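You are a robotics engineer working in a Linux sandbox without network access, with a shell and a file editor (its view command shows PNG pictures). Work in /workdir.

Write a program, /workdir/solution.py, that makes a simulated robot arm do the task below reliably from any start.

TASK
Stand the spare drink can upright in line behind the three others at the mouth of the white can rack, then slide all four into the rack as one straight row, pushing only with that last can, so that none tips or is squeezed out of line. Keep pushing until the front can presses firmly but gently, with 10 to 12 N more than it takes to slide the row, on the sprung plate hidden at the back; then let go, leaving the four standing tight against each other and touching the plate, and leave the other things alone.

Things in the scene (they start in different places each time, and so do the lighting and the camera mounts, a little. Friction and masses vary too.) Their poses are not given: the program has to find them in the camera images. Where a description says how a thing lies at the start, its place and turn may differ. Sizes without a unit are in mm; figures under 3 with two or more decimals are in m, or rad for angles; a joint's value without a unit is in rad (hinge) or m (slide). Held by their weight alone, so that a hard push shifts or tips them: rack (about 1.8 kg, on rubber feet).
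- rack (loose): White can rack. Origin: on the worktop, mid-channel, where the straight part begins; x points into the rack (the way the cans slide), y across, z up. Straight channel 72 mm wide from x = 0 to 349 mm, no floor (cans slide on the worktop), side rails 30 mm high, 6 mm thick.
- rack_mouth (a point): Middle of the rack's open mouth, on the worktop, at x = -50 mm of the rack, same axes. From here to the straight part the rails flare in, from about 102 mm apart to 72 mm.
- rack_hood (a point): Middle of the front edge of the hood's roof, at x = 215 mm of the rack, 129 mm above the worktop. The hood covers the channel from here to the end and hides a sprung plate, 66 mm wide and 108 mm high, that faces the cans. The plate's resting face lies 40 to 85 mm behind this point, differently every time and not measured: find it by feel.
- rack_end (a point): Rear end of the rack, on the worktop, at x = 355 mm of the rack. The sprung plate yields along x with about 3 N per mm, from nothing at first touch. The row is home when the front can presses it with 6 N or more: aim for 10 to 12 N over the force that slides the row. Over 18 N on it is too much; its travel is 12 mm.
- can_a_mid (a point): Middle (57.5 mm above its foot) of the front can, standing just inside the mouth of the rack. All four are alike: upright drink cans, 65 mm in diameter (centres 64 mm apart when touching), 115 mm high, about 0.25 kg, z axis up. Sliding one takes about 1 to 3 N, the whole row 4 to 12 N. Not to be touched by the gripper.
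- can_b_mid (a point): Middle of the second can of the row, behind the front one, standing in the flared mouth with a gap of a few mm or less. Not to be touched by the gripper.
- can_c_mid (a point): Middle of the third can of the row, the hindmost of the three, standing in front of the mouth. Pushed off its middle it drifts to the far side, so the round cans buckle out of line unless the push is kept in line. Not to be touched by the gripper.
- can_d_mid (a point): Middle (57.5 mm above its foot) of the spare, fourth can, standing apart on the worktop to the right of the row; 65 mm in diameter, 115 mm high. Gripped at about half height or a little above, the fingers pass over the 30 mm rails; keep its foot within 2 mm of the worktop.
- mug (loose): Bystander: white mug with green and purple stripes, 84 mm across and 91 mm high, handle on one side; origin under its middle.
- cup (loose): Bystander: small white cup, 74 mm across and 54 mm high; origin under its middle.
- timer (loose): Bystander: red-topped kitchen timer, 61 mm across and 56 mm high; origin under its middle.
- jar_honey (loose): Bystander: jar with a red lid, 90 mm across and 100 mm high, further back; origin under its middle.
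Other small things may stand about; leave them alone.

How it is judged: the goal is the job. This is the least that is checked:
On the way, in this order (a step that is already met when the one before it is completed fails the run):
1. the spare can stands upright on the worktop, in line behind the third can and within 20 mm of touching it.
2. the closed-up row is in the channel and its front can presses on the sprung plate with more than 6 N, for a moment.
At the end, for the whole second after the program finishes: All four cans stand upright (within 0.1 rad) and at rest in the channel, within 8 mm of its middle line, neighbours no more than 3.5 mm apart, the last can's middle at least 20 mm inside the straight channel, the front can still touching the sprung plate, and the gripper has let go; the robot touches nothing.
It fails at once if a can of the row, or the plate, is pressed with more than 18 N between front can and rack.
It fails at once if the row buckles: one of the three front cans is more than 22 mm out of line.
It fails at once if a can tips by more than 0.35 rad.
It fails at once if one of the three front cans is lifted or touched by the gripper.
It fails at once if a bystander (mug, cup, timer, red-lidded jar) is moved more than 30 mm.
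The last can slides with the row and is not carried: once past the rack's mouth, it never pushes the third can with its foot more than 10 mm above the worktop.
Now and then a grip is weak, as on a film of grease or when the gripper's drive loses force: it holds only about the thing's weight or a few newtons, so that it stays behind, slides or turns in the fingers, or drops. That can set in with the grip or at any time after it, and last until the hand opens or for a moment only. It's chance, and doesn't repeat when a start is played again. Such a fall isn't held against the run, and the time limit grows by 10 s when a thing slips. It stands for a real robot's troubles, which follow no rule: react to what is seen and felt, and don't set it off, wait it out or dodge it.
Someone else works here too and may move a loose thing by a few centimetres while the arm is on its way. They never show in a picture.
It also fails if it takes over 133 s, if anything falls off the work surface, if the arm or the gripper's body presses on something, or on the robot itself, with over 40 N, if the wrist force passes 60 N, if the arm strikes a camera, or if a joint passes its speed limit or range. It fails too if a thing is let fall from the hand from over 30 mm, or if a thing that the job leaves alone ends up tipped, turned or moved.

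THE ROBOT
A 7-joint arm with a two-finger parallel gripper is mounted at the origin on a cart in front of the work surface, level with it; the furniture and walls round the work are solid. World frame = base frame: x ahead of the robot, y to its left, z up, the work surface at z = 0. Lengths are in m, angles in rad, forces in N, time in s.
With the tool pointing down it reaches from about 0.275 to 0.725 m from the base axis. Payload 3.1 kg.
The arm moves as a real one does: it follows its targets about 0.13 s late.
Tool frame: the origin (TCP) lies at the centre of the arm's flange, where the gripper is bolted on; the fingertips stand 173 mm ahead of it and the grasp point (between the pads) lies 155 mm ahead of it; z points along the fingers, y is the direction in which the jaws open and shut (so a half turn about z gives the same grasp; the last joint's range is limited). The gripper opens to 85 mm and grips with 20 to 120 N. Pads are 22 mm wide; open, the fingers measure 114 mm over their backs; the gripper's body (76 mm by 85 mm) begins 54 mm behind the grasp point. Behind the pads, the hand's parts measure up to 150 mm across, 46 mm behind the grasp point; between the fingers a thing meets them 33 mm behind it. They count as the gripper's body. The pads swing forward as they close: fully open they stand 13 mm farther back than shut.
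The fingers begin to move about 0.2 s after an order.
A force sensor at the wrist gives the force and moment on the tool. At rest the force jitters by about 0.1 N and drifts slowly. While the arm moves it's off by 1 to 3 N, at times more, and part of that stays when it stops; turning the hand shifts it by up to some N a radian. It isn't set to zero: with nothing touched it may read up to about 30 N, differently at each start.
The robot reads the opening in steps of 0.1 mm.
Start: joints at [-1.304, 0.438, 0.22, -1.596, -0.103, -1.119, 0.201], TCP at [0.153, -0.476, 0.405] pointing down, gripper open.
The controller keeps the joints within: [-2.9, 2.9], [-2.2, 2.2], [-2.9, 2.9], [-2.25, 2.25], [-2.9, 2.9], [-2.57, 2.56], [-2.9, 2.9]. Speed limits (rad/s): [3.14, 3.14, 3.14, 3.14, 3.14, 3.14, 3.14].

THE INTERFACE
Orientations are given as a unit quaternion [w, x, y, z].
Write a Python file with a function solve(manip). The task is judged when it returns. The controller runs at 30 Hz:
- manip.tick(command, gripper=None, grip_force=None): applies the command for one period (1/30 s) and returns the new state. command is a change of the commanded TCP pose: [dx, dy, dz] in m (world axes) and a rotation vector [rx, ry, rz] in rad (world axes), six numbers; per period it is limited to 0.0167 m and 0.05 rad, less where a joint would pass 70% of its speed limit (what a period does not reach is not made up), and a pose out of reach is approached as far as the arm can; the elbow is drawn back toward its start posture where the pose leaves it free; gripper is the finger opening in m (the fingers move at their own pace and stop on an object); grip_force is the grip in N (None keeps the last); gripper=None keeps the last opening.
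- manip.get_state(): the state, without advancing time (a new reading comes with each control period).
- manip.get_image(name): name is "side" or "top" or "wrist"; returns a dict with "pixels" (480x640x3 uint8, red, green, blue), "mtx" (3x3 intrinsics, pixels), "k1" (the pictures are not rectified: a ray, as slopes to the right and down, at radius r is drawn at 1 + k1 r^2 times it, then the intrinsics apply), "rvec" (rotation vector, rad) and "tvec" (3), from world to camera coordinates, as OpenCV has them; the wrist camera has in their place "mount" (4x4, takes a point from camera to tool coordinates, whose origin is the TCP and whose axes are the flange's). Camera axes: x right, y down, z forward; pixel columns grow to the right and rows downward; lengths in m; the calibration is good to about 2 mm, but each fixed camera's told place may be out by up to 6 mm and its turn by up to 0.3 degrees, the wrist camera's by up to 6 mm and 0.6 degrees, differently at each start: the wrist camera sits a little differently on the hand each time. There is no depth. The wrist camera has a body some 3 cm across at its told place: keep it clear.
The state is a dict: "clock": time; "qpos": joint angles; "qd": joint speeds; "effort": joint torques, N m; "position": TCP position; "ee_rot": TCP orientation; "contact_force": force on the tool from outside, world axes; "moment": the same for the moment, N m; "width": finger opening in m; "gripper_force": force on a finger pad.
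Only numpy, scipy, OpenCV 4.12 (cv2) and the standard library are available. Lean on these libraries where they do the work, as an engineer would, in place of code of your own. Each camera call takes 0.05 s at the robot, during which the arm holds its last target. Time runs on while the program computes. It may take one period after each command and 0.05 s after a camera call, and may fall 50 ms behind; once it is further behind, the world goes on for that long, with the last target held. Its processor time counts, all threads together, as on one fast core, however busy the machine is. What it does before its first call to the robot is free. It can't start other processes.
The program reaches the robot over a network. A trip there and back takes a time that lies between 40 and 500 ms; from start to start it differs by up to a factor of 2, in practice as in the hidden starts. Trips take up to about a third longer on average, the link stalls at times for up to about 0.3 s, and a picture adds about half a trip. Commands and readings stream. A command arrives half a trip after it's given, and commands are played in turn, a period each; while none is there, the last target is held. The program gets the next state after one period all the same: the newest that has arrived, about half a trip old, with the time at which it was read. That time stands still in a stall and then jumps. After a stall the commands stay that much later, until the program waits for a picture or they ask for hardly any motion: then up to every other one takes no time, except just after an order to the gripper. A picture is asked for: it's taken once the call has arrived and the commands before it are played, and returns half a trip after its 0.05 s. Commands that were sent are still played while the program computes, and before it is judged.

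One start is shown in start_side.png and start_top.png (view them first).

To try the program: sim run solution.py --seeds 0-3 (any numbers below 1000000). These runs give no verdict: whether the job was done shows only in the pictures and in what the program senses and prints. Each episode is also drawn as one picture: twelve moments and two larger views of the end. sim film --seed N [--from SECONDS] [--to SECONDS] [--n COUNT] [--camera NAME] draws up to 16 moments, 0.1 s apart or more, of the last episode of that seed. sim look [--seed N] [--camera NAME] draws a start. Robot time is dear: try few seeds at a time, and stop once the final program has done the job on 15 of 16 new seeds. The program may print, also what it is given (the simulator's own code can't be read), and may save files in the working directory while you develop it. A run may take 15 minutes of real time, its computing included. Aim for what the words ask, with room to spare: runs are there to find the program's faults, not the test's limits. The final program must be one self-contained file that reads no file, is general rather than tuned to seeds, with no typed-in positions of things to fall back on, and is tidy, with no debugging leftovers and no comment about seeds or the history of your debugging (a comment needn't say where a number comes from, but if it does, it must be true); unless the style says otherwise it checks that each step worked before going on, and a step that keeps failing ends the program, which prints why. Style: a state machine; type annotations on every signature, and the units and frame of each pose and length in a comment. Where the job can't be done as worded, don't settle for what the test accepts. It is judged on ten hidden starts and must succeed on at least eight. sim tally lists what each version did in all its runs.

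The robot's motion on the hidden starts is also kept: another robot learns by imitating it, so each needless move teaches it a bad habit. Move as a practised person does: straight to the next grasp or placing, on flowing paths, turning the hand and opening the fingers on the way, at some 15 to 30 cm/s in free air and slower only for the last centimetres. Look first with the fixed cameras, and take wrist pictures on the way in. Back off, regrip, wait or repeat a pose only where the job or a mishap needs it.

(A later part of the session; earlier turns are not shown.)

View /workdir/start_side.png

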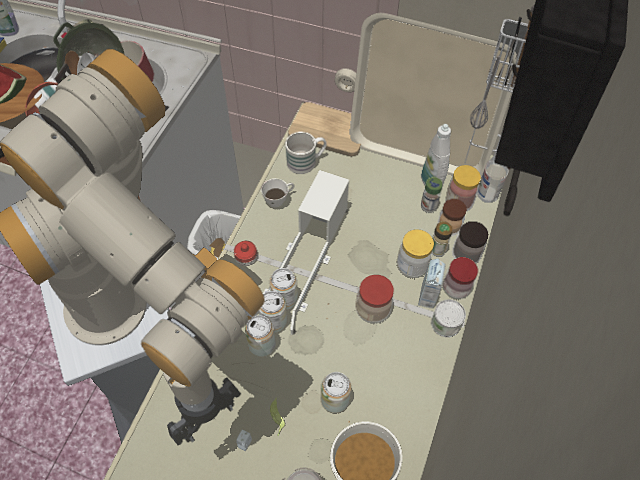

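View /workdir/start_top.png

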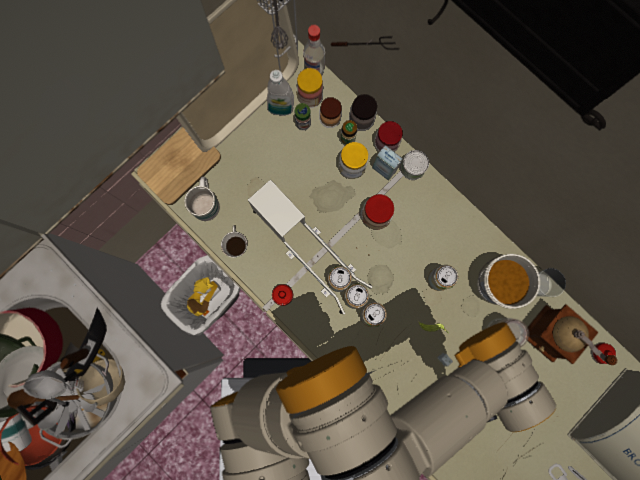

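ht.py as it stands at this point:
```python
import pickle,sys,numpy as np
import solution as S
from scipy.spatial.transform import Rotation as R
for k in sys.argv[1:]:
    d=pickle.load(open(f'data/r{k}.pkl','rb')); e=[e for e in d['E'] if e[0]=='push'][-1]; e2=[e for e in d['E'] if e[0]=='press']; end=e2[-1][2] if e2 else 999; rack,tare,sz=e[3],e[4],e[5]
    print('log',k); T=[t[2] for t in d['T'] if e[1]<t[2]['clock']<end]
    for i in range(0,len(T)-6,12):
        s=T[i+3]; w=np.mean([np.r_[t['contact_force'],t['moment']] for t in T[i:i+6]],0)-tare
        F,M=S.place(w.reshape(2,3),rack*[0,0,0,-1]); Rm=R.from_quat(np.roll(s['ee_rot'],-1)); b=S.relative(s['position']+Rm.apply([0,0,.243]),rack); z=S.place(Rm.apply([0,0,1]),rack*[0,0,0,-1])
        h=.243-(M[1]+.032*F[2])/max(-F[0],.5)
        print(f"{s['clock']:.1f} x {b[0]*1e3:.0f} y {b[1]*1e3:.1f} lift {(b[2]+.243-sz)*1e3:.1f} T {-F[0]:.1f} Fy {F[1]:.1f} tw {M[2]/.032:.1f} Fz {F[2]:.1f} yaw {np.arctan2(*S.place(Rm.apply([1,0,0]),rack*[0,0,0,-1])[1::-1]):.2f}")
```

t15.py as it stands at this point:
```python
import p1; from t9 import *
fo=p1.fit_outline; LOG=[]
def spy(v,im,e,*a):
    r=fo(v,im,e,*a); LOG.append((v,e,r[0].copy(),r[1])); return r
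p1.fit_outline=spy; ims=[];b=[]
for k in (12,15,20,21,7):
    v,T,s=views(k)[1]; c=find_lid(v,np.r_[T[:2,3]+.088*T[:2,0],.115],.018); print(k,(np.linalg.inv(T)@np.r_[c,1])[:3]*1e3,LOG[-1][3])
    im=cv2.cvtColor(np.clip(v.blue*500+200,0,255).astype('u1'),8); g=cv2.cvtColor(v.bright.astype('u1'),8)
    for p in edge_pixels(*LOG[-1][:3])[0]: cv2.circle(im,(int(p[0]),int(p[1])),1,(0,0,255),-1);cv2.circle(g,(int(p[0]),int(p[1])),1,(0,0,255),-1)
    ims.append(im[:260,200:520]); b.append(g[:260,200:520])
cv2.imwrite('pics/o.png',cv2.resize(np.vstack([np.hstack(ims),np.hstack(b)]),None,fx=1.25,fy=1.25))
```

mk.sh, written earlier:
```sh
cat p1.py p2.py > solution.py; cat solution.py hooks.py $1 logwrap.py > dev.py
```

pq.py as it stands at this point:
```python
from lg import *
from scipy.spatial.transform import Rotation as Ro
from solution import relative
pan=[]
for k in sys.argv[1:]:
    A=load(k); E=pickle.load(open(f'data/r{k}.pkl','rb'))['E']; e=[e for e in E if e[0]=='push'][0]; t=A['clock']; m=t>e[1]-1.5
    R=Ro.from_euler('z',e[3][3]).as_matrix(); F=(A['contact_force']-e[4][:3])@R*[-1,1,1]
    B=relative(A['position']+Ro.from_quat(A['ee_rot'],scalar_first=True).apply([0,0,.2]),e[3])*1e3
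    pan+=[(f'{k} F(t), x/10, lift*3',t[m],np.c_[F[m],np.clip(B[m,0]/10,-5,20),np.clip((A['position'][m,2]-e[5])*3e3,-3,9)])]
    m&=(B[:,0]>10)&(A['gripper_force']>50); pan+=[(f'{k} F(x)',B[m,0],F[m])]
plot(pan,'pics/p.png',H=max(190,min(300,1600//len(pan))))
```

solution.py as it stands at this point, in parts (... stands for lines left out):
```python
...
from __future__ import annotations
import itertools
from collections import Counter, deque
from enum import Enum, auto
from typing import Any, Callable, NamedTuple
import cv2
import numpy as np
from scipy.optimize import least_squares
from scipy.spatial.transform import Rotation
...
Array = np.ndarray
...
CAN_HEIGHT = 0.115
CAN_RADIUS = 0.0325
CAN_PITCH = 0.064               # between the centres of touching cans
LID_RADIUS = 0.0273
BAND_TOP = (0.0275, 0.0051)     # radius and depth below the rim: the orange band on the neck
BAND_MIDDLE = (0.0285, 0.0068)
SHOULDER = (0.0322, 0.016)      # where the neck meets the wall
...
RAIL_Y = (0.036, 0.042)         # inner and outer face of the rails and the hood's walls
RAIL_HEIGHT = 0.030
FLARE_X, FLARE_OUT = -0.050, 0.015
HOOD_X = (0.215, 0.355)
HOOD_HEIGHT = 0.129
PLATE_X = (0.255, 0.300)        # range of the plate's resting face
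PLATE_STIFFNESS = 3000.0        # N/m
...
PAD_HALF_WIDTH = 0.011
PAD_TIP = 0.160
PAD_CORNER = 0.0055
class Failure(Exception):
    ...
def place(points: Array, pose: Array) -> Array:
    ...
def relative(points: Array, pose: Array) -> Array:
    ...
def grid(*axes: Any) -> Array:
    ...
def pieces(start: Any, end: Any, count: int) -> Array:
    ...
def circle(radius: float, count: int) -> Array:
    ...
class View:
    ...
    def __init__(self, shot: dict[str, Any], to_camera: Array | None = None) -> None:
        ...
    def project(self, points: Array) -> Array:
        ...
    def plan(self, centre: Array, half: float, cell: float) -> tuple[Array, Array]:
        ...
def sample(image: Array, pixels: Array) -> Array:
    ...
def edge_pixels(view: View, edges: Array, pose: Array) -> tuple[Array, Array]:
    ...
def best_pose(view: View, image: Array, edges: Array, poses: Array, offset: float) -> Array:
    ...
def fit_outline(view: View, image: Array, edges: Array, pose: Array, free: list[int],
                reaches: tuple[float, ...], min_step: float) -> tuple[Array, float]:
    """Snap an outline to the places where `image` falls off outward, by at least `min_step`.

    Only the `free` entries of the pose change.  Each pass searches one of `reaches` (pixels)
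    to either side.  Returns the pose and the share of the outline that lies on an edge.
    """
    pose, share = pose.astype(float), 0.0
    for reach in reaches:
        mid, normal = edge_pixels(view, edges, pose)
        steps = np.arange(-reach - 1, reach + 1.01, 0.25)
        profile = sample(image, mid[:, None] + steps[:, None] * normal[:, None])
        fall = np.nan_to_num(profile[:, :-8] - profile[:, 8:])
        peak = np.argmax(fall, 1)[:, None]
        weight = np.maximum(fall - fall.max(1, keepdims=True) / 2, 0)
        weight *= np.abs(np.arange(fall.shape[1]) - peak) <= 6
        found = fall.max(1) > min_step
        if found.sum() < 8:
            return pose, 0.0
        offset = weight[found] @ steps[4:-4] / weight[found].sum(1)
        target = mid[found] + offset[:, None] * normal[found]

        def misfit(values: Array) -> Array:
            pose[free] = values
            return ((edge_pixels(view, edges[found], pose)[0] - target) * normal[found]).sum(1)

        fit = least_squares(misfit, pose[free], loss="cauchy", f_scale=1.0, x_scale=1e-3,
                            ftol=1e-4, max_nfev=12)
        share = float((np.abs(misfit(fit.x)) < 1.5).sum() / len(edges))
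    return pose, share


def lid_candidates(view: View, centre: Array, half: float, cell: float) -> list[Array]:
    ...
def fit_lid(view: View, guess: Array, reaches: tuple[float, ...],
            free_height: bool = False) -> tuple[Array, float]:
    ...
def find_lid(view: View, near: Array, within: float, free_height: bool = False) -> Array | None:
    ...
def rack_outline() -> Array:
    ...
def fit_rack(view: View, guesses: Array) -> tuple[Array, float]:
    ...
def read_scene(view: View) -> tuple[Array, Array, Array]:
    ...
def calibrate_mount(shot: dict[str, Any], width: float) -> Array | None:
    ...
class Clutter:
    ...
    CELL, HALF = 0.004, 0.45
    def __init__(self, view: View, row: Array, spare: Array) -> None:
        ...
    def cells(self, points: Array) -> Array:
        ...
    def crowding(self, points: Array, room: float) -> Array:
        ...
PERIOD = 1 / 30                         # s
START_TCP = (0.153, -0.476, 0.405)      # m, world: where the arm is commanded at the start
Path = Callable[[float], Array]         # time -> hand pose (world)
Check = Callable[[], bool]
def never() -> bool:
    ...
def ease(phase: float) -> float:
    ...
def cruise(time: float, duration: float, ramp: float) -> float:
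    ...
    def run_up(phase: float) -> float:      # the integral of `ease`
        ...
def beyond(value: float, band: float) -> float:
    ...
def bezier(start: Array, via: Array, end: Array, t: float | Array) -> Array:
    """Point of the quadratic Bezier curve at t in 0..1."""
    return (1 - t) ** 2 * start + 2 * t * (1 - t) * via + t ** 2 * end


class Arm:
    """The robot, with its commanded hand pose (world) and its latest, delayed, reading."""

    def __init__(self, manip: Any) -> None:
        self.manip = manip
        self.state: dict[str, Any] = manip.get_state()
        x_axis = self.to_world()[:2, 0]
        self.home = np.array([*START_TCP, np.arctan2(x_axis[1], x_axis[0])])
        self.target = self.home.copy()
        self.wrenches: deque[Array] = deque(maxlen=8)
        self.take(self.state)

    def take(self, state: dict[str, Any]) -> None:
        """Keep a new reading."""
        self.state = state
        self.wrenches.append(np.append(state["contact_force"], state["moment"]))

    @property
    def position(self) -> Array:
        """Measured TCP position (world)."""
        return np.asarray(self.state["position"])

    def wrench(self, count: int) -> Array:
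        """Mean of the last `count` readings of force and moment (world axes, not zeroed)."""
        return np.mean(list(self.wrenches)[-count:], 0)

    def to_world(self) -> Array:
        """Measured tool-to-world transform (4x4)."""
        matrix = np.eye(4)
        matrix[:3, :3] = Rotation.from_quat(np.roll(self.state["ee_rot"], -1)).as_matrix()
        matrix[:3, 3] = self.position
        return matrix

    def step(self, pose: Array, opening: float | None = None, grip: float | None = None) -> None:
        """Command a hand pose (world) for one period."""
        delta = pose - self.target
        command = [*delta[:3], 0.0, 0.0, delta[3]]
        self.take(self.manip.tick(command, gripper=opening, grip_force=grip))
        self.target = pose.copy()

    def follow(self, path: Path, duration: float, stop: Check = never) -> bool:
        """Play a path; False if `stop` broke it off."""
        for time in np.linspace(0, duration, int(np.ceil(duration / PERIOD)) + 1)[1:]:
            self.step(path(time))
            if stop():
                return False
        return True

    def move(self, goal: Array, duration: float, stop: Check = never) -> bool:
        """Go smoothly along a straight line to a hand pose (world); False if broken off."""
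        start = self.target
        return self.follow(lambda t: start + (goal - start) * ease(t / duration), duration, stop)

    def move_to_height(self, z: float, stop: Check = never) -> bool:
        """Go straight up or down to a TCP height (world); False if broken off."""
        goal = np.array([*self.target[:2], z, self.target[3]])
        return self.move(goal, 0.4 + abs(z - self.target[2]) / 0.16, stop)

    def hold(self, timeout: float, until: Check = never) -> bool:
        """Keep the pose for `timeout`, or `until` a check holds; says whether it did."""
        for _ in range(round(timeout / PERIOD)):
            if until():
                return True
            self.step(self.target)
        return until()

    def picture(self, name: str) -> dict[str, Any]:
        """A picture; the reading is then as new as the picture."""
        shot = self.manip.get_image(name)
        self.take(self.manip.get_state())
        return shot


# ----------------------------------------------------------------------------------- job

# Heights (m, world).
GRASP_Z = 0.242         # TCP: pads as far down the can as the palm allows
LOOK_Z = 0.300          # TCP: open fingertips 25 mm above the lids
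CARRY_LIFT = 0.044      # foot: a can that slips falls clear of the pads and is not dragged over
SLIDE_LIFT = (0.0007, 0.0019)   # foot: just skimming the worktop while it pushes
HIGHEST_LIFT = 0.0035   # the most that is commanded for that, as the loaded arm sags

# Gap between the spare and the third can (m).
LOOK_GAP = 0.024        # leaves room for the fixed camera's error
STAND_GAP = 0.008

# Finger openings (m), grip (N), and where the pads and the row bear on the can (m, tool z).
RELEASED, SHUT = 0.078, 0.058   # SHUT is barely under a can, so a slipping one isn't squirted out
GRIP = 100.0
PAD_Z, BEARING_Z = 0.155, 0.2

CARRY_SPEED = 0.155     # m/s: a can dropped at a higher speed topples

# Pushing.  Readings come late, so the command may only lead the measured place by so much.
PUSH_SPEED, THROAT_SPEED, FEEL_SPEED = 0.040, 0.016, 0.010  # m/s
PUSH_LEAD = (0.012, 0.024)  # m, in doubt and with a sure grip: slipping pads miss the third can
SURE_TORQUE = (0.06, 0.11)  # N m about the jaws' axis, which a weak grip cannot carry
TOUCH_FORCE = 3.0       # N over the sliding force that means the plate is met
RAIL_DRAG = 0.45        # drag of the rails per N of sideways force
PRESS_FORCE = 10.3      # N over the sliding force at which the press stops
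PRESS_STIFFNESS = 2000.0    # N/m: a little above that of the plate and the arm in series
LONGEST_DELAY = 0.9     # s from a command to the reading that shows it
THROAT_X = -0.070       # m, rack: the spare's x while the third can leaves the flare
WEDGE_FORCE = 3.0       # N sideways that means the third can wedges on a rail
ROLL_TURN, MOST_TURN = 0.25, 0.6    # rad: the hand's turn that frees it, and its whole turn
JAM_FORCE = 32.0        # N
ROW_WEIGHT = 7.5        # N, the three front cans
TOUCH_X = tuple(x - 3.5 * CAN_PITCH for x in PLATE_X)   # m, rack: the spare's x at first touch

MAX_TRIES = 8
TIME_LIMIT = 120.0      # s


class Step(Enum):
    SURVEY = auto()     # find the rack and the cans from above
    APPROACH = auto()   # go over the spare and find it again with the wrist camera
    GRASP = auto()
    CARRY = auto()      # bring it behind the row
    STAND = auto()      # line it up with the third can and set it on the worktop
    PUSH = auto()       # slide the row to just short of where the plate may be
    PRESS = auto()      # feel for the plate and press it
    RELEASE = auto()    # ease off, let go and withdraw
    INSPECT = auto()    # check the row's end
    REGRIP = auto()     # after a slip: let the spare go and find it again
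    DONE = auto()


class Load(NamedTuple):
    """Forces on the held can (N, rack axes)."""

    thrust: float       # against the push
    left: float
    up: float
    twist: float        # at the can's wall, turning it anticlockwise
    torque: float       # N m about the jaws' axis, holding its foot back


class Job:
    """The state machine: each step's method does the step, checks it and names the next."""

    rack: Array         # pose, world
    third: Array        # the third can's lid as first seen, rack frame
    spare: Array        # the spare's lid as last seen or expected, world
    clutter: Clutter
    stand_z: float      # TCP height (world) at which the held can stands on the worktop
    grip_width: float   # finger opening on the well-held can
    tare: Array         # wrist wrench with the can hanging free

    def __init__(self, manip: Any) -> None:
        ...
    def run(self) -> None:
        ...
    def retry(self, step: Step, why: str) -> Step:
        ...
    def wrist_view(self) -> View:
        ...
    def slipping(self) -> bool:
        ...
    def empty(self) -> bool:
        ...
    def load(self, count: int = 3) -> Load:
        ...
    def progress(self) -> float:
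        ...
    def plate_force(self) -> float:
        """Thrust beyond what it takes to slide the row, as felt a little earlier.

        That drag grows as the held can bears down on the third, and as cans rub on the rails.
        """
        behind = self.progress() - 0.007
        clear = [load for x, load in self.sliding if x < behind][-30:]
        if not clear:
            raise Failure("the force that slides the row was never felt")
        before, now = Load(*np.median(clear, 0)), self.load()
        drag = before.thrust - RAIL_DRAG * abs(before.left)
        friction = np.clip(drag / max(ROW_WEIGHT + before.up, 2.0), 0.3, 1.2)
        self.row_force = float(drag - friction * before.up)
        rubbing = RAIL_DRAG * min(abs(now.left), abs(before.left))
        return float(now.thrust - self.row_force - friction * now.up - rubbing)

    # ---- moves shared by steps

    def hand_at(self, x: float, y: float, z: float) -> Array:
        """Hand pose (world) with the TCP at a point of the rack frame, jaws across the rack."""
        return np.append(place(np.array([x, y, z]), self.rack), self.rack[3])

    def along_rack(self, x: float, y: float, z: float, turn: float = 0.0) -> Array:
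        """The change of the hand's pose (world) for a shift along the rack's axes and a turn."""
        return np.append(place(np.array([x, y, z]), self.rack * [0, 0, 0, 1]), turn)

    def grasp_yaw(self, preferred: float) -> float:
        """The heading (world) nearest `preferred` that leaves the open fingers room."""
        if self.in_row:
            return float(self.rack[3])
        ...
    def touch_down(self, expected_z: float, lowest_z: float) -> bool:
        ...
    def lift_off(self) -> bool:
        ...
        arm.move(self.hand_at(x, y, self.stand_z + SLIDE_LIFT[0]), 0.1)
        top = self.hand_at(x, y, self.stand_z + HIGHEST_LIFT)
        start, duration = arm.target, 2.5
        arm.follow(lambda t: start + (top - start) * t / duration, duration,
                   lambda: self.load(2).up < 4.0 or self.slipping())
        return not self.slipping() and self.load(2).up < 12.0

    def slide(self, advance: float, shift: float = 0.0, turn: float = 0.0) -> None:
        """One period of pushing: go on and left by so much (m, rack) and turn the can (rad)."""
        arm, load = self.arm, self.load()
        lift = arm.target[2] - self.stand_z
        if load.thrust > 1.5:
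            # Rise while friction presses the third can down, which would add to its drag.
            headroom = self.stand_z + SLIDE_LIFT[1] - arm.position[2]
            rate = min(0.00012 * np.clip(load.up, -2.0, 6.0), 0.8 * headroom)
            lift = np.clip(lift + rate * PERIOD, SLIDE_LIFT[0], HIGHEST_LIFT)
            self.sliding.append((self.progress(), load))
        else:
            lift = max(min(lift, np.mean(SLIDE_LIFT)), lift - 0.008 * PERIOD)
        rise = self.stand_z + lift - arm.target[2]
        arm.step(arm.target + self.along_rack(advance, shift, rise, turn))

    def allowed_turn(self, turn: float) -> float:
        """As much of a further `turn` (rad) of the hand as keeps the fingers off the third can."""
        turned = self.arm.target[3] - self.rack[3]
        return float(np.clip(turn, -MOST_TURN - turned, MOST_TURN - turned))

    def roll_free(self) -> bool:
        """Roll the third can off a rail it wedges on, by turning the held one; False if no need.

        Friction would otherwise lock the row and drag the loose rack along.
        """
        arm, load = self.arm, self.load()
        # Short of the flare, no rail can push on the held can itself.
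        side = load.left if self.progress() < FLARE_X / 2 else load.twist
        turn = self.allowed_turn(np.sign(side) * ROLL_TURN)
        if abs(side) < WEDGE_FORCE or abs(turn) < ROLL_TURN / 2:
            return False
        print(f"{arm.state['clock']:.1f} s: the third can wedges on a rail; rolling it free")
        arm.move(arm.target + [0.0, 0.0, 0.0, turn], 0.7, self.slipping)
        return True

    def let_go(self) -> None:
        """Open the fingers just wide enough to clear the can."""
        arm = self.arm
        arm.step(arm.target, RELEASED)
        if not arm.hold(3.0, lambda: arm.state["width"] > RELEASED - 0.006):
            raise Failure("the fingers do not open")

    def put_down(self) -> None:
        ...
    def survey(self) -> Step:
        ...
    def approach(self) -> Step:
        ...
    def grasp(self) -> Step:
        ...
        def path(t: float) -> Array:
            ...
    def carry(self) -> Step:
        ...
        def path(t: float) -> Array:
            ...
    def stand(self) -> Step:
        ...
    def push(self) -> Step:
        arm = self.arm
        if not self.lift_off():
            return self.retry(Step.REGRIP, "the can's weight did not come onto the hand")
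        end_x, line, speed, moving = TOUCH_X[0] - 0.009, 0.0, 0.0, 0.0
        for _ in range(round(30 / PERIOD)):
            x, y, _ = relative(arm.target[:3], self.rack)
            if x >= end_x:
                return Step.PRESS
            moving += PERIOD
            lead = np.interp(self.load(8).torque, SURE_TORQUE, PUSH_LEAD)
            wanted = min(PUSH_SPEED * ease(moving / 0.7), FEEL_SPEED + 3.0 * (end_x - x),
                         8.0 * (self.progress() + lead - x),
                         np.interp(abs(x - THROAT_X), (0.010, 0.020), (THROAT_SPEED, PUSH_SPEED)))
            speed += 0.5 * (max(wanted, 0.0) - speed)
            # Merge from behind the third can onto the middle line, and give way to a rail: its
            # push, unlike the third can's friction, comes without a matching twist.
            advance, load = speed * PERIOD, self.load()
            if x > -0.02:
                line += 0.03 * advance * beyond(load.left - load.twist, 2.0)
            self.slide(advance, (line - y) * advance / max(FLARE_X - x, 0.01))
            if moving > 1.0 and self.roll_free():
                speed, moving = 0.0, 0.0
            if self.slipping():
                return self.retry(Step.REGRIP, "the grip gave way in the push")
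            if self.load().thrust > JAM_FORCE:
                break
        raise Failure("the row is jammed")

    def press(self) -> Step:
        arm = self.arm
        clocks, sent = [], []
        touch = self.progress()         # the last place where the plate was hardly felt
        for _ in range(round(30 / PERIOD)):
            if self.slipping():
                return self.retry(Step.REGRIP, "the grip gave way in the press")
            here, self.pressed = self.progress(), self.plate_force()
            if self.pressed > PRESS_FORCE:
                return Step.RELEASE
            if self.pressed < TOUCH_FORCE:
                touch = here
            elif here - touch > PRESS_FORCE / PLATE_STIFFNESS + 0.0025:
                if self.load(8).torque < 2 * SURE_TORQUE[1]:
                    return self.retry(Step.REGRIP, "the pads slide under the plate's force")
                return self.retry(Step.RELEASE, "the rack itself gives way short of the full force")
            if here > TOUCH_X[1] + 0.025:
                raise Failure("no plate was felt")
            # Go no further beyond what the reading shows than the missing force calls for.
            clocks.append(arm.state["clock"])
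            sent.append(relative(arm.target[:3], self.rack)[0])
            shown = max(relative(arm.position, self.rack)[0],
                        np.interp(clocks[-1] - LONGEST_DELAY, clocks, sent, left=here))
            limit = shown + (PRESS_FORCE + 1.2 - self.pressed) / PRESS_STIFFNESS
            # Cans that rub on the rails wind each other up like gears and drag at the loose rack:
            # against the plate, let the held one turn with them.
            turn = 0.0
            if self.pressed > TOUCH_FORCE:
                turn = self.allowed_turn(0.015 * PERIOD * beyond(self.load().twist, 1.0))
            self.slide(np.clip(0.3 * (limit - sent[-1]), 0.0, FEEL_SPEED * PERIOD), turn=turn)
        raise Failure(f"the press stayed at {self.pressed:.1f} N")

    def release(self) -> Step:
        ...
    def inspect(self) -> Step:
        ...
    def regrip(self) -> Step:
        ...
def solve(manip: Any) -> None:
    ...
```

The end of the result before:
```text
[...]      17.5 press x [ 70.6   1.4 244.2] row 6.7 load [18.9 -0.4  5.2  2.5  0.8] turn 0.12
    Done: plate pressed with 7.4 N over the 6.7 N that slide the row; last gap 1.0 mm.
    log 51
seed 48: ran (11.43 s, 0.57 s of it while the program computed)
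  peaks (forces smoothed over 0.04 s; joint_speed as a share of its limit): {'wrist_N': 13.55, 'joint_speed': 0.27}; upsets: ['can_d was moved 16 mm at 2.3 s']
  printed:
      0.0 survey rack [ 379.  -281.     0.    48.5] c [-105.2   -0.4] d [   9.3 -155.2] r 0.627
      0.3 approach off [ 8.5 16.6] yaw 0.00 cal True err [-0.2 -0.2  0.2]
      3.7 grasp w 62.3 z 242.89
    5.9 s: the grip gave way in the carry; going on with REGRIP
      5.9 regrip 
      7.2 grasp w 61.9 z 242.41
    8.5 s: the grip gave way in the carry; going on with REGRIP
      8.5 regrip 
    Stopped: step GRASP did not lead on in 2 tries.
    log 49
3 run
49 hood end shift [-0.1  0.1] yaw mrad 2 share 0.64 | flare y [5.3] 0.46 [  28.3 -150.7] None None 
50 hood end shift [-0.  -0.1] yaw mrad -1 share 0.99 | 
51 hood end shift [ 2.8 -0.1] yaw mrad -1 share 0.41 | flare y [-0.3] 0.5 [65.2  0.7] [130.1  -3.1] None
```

```bash
cd /workdir && cat > t42.py <<'E'
import pickle,numpy as np,cv2,solution as S
from scipy.spatial.transform import Rotation as R
d=pickle.load(open('data/r50.pkl','rb')); W=[i for i in d['I'] if i[0]=='wrist']
mount=S.calibrate_mount(W[0][2],W[0][3]['width']); _,_,shot,s=W[1]
T=np.eye(4);T[:3,:3]=R.from_quat(np.roll(s['ee_rot'],-1)).as_matrix();T[:3,3]=s['position']
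v=S.View(shot,np.linalg.inv(T@mount)); rack=d['E'][0][3]; near=S.place(np.array([-.1052,.0013,.115]),rack)
im=shot['pixels'][...,::-1].copy()
for g in S.lid_candidates(v,near,.018+.0325,.002)[:6]:
    l,sh=S.fit_lid(v,g,(14.,6.)); l,sh2=S.fit_lid(v,l,(3.,)); print(S.relative(g,rack)*1e3,S.relative(l,rack)*1e3,sh,sh2)
    for p in v.project(l+S.circle(S.LID_RADIUS,60)): cv2.circle(im,tuple(np.rint(p).astype(int)),1,(0,0,255),-1)
for p in v.project(near+S.circle(S.LID_RADIUS,60)): cv2.circle(im,tuple(np.rint(p).astype(int)),1,(255,0,0),-1)
b=cv2.cvtColor((np.clip(v.blue+.3,0,.4)*600).astype(np.uint8),cv2.COLOR_GRAY2BGR)
cv2.imwrite('pics/w.png',np.hstack([im,b]))
E
python3 t42.py; python3 pq.py 51; python3 ht.py 51 | tail -22
```

View /workdir/pics/w.png

View /workdir/pics/p.png

```text
[-104.2365988     5.49188002  115.        ] [-105.41885446    4.25186675  115.        ] 0.3611111111111111 0.3472222222222222
[-173.49108057    8.28772598  115.        ] [-175.8097168     3.44163851  115.        ] 0.2361111111111111 0.25
20.7 x 33 y 2.2 lift 1.6 T 7.0 Fy 0.4 tw 2.6 Fz 0.3 yaw -0.04
21.1 x 36 y 2.2 lift 1.6 T 6.9 Fy 0.2 tw 2.5 Fz 0.2 yaw -0.04
21.5 x 38 y 2.2 lift 1.6 T 7.0 Fy 0.4 tw 2.7 Fz 0.1 yaw -0.04
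21.9 x 41 y 2.2 lift 1.7 T 7.0 Fy 0.2 tw 2.6 Fz 0.3 yaw -0.04
22.3 x 43 y 2.2 lift 1.6 T 7.0 Fy 0.2 tw 2.6 Fz 0.3 yaw -0.04
22.7 x 45 y 2.2 lift 1.7 T 6.9 Fy 0.1 tw 2.6 Fz 0.2 yaw -0.04
23.1 x 47 y 2.2 lift 1.7 T 7.0 Fy 0.3 tw 2.6 Fz 0.2 yaw -0.04
23.5 x 49 y 2.2 lift 1.7 T 6.9 Fy 0.3 tw 2.6 Fz 0.2 yaw -0.04
23.9 x 51 y 2.2 lift 1.7 T 7.1 Fy 0.1 tw 2.6 Fz 0.2 yaw -0.04
24.3 x 54 y 2.2 lift 1.7 T 7.0 Fy 0.1 tw 2.6 Fz 0.3 yaw -0.04
24.7 x 56 y 2.2 lift 1.7 T 6.9 Fy 0.1 tw 2.6 Fz 0.2 yaw -0.04
25.1 x 58 y 2.2 lift 1.7 T 6.9 Fy 0.1 tw 2.5 Fz 0.1 yaw -0.04
25.5 x 60 y 2.2 lift 1.7 T 7.0 Fy 0.2 tw 2.7 Fz 0.3 yaw -0.04
25.9 x 62 y 2.2 lift 1.7 T 8.3 Fy -0.2 tw 3.0 Fz 0.4 yaw -0.04
26.3 x 63 y 2.3 lift 1.8 T 11.7 Fy -0.5 tw 3.8 Fz 1.0 yaw -0.04
26.7 x 64 y 2.3 lift 1.8 T 13.5 Fy -0.6 tw 3.6 Fz 1.8 yaw -0.04
27.1 x 64 y 2.3 lift 1.7 T 16.3 Fy -0.7 tw 3.2 Fz 3.2 yaw -0.03
27.5 x 65 y 2.4 lift 1.7 T 18.1 Fy -0.7 tw 3.9 Fz 4.3 yaw -0.01
27.9 x 65 y 2.4 lift 1.7 T 20.2 Fy -0.4 tw 4.3 Fz 6.1 yaw 0.00
28.3 x 66 y 2.6 lift 1.5 T 20.7 Fy -0.1 tw 3.3 Fz 6.8 yaw 0.02
28.7 x 68 y 2.7 lift 1.3 T 19.6 Fy 0.4 tw 2.6 Fz 5.9 yaw 0.04
29.1 x 68 y 2.8 lift 1.3 T 19.3 Fy 0.2 tw 2.7 Fz 5.5 yaw 0.05
```

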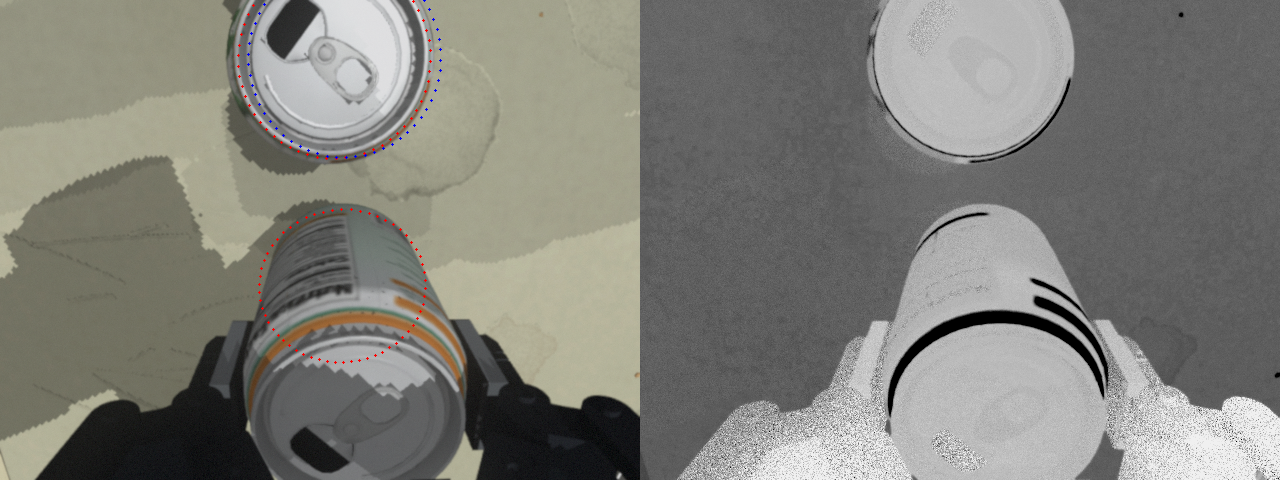

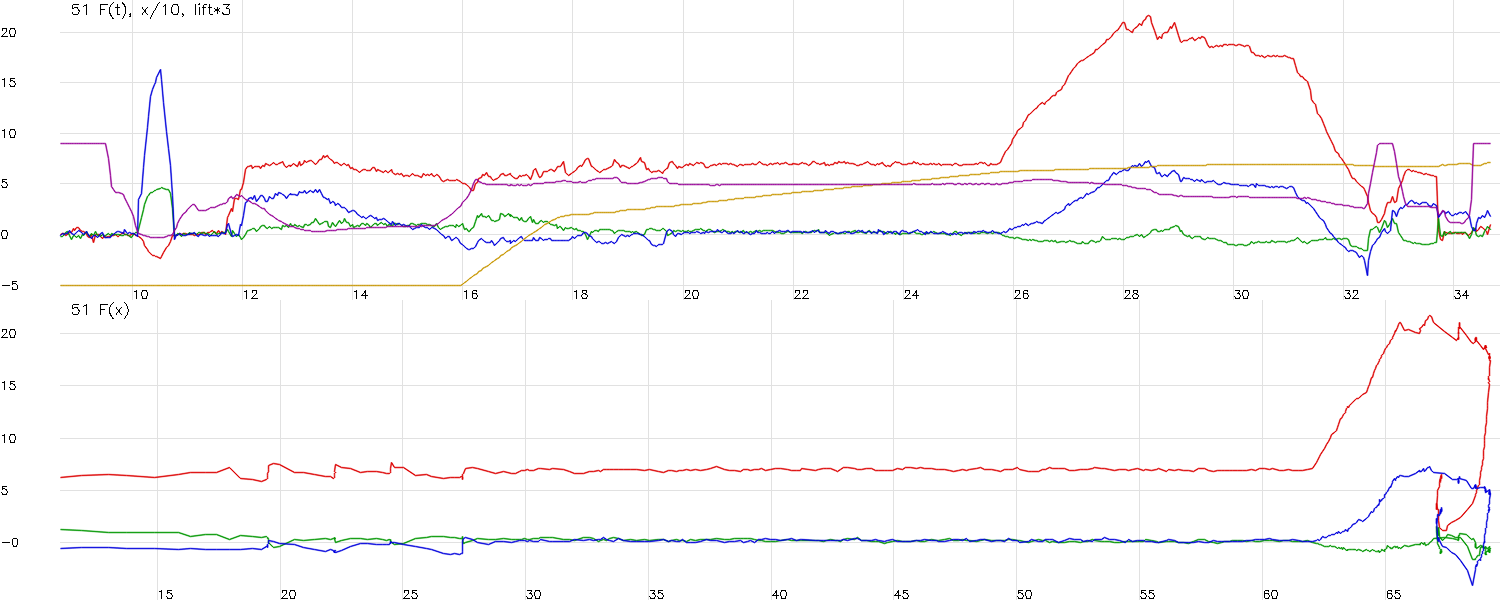

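```bash
cd /workdir && cp p2.py p2_v2.py && python3 - <<'E'
def rep(a,b):
    global s
    assert s.count(a)==1,a
    s=s.replace(a,b)
s=open('p1.py').read()
rep("""        share = float((np.abs(misfit(fit.x)) < 1.5).sum() / len(edges))
""","""        pictured = max(np.isfinite(profile).all(1).sum(), len(edges) / 2)
        share = float((np.abs(misfit(fit.x)) < 1.5).sum() / pictured)
""")
rep("Returns the pose and the share of the outline that lies on an edge.","Returns the pose and the share of the pictured outline that lies on an edge.")
open('p1.py','w').write(s)
s=open('p2.py').read()
i=s.index("    def allowed_turn"); j=s.index("    def let_go")
s=s[:i]+'''    def roll_free(self) -> bool:
        """Roll the third can off a rail it binds on, by turning the held one; False if no need.

        Cans that bear on the rails wind each other up like gears and drag the loose rack along.
        """
        arm, load = self.arm, self.load()
        # Short of the flare, no rail can push on the held can itself.
        side = load.left if self.progress() < FLARE_X / 2 else load.twist
        goal = arm.target + [0.0, 0.0, 0.0, np.sign(side) * ROLL_TURN]
        if (abs(side) < BIND_FORCE or abs(goal[3] - self.rack[3]) > MOST_TURN
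                or arm.state["clock"] < self.roll_after):
            return False
        print(f"{arm.state['clock']:.1f} s: the third can binds on a rail; rolling it free")
        arm.move(goal, 0.7, self.slipping)
        self.roll_after = arm.state["clock"] + LONGEST_DELAY
        return True

'''+s[j:]
rep("""            if moving > 1.0 and self.roll_free():""","""            if self.roll_free():""")
rep("""        end_x, line, speed, moving =""","""        self.roll_after = arm.state["clock"] + LONGEST_DELAY
        end_x, line, speed, moving =""")
rep("""    tare: Array         # wrist wrench with the can hanging free
""","""    tare: Array         # wrist wrench with the can hanging free
    roll_after: float   # clock before which readings may predate the last lift or turn
""")
i=s.index("            # Cans that rub on the rails wind each other up like gears and drag at"); j=s.index("""        raise Failure(f"the press stayed""")
s=s[:i]+"""            self.slide(np.clip(0.3 * (limit - sent[-1]), 0.0, FEEL_SPEED * PERIOD))
            self.roll_free()
"""+s[j:]
rep('''def slide(self, advance: float, shift: float = 0.0, turn: float = 0.0) -> None:
        """One period of pushing: go on and left by so much (m, rack) and turn the can (rad)."""''','''def slide(self, advance: float, shift: float = 0.0) -> None:
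        """One period of pushing: go on and left by so much (m, rack)."""''')
rep("self.along_rack(advance, shift, rise, turn)","self.along_rack(advance, shift, rise)")
rep('''def along_rack(self, x: float, y: float, z: float, turn: float = 0.0) -> Array:
        """The change of the hand's pose (world) for a shift along the rack's axes and a turn."""
        return np.append(place(np.array([x, y, z]), self.rack * [0, 0, 0, 1]), turn)''','''def along_rack(self, x: float, y: float, z: float) -> Array:
        """The change of the hand's pose (world) for a shift along the rack's axes."""
        return np.append(place(np.array([x, y, z]), self.rack * [0, 0, 0, 1]), 0.0)''')
rep("WEDGE_FORCE = 3.0       # N sideways that means the third can wedges on a rail","BIND_FORCE = 2.2        # N sideways that means the third can binds on a rail")
rep("""        drag = before.thrust - RAIL_DRAG * abs(before.left)
""","""        rub_before, rub_now = (RAIL_DRAG * max(abs(f.left), abs(f.twist)) for f in (before, now))
        drag = before.thrust - rub_before
""")
rep("""        rubbing = RAIL_DRAG * min(abs(now.left), abs(before.left))
        return float(now.thrust - self.row_force - friction * now.up - rubbing)""","""        return float(now.thrust - self.row_force - friction * now.up - min(rub_before, rub_now))""")
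open('p2.py','w').write(s)
E
sh mk.sh; awk 'length>100{print FILENAME": "FNR": "length}' solution.py; cat > t15.py <<'E'
import pickle,numpy as np,solution as S
from scipy.spatial.transform import Rotation as R
for k in list(range(31,52)):
    d=pickle.load(open(f'data/r{k}.pkl','rb')); W=[i for i in d['I'] if i[0]=='wrist']
    rack,row,sp=S.read_scene(S.View(d['I'][0][2]))
    mount=S.calibrate_mount(W[0][2],W[0][3]['width'])
    for _,_,shot,s in W:
        if s['width']>.07 or np.linalg.norm(S.relative(np.array(s['position']),rack)[:2]-[-.193,0])>.015: continue
        T=np.eye(4);T[:3,:3]=R.from_quat(np.roll(s['ee_rot'],-1)).as_matrix();T[:3,3]=s['position']
        v=S.View(shot,np.linalg.inv(T@mount)); o=[]
        for near,fh in((row[2],False),(s['position']-np.array([0,0,.128]),True)):
            g=min(S.lid_candidates(v,near,.018+.0325,.002)[:6],key=lambda g:np.linalg.norm(g-near))
            l,sh=S.fit_lid(v,g,(14.,6.),fh); l,sh=S.fit_lid(v,l,(3.,),fh); o+=[round(sh,2),round(np.linalg.norm(g-near)*1e3)]
        print(k,o,end='; ')
E
python3 t15.py; echo; sim run dev.py --seeds 19,42,45,48 2>&1 | grep -v -e drawn -e survey -e approach -e " grasp" | cut -c1-200; python3 chk.py 52 53 54 55; python3 pq.py 52 53 54 55
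```

View /workdir/pics/p.png

```text
31 [0.98, 10, 0.82, 4]; 32 [0.88, 9, 0.73, 2]; 33 [0.98, 7, 0.73, 1]; 34 [0.81, 11, 0.78, 2]; 35 [0.79, 4, 0.86, 2]; 35 [0.87, 4, 0.88, 4]; 35 [0.87, 4, 0.79, 2]; 36 [0.79, 4, 0.79, 2]; 37 [0.88, 9, 0.77, 2]; 38 [0.81, 11, 0.76, 2]; 39 [0.79, 4, 0.82, 1]; 40 [0.86, 9, 0.75, 2]; 41 [0.78, 6, 0.76, 1]; 42 [0.94, 9, 0.68, 1]; 43 [0.92, 9, 0.68, 1]; 44 [0.83, 6, 0.78, 2]; 45 [0.96, 7, 0.73, 1]; 46 [0.94, 9, 0.72, 1]; 47 [0.84, 4, 0.79, 2]; 48 [0.87, 4, 0.6, 1]; 50 [0.48, 4, 0.84, 1]; 50 [0.42, 4, 0.84, 1]; 50 [0.48, 4, 0.83, 2]; 50 [0.46, 4, 0.83, 2]; 51 [0.81, 10, 0.8, 2]; 
seed 19: ran (35.34 s, 0.24 s of it while the program computed)
  peaks (forces smoothed over 0.04 s; joint_speed as a share of its limit): {'wrist_N': 21.27, 'joint_speed': 0.28}
  printed:
      7.3 stand off [-5.2 -6.9] z 242.85
      9.5 push max 7.6 at -128 sup 2.0 med [6.1 0.8 0.8]
    26.0 s: the third can binds on a rail; rolling it free
    27.6 s: the third can binds on a rail; rolling it free
     16.6 press x [ 74.9   1.2 244.1] row 5.5 load [16.  -0.1 -1.7  5.4  0.8] turn 0.00
    Done: plate pressed with 11.0 N over the 5.5 N that slide the row; last gap 0.5 mm.
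    log 55
seed 42: ran (29.72 s, 0.28 s of it while the program computed)
  peaks (forces smoothed over 0.04 s; joint_speed as a share of its limit): {'wrist_N': 15.07, 'joint_speed': 0.33}
  printed:
      7.7 stand off [-2.2  1.7] z 242.95
     10.1 push max 4.4 at -158 sup 1.1 med [3.7 0.3 0.2]
     17.4 press x [ 54.4   0.1 244.2] row 3.5 load [14.  -0.1  0.3  0.5  0.6] turn 0.00
    Done: plate pressed with 10.3 N over the 3.5 N that slide the row; last gap 0.5 mm.
    log 52
seed 45: ran (33.0 s, 0.42 s of it while the program computed)
  peaks (forces smoothed over 0.04 s; joint_speed as a share of its limit): {'wrist_N': 19.46, 'joint_speed': 0.3}
  printed:
      7.9 stand off [-7.9  5.1] z 243.00
     10.2 push max 7.7 at -107 sup 3.7 med [5.8 1.1 0.9]
    24.9 s: the third can binds on a rail; rolling it free
    26.0 s: the rack itself gives way short of the full force; going on with RELEASE
     17.5 press x [ 70.3   1.1 243. ] row 5.0 load [12.9 -1.   6.   4.8  0.4] turn 0.25
    Done: plate pressed with 3.4 N over the 5.0 N that slide the row; last gap 0.8 mm.
    log 54
seed 48: ran (31.76 s, 0.2 s of it while the program computed)
  peaks (forces smoothed over 0.04 s; joint_speed as a share of its limit): {'wrist_N': 22.19, 'joint_speed': 0.27}; upsets: ['can_d was moved 16 mm at 2.1 s']
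  printed:
      8.3 stand off [-4.   3.1] z 244.30
     10.6 push max 8.5 at -159 sup 8.7 med [ 4.1 -0.9  0.4]
    22.4 s: the third can binds on a rail; rolling it free
    24.0 s: the third can binds on a rail; rolling it free
    24.7 s: the rack itself gives way short of the full force; going on with RELEASE
     18.3 press x [ 52.6   0.2 246.2] row 4.1 load [10.5 -0.1 -4.3 -0.3  0.8] turn 0.00
    Done: plate pressed with 8.6 N over the 4.1 N that slide the row; last gap 0.5 mm.
    log 53
4 run
52 hood end shift [-0.  0.] yaw mrad 0 share 0.36 | flare y [0.7] 0.96 [50.   0.9] [114.4   3.7] None 
53 hood end shift [ 4.4 -0.2] yaw mrad -2 share 0.4 | flare y [1.3] 0.5 [49.6  1.3] [114.    0.4] None 
54 hood end shift [ 2.7 -0.2] yaw mrad 1 share 0.42 | flare y [-3.8] 0.46 [64.4 -2.1] [129.3  -1.9] None 
55 hood end shift [1.8 0.2] yaw mrad -1 share 0.42 | flare y [0.3] 0.75 [70.3  2.3] [134.7  -0.5] None
```

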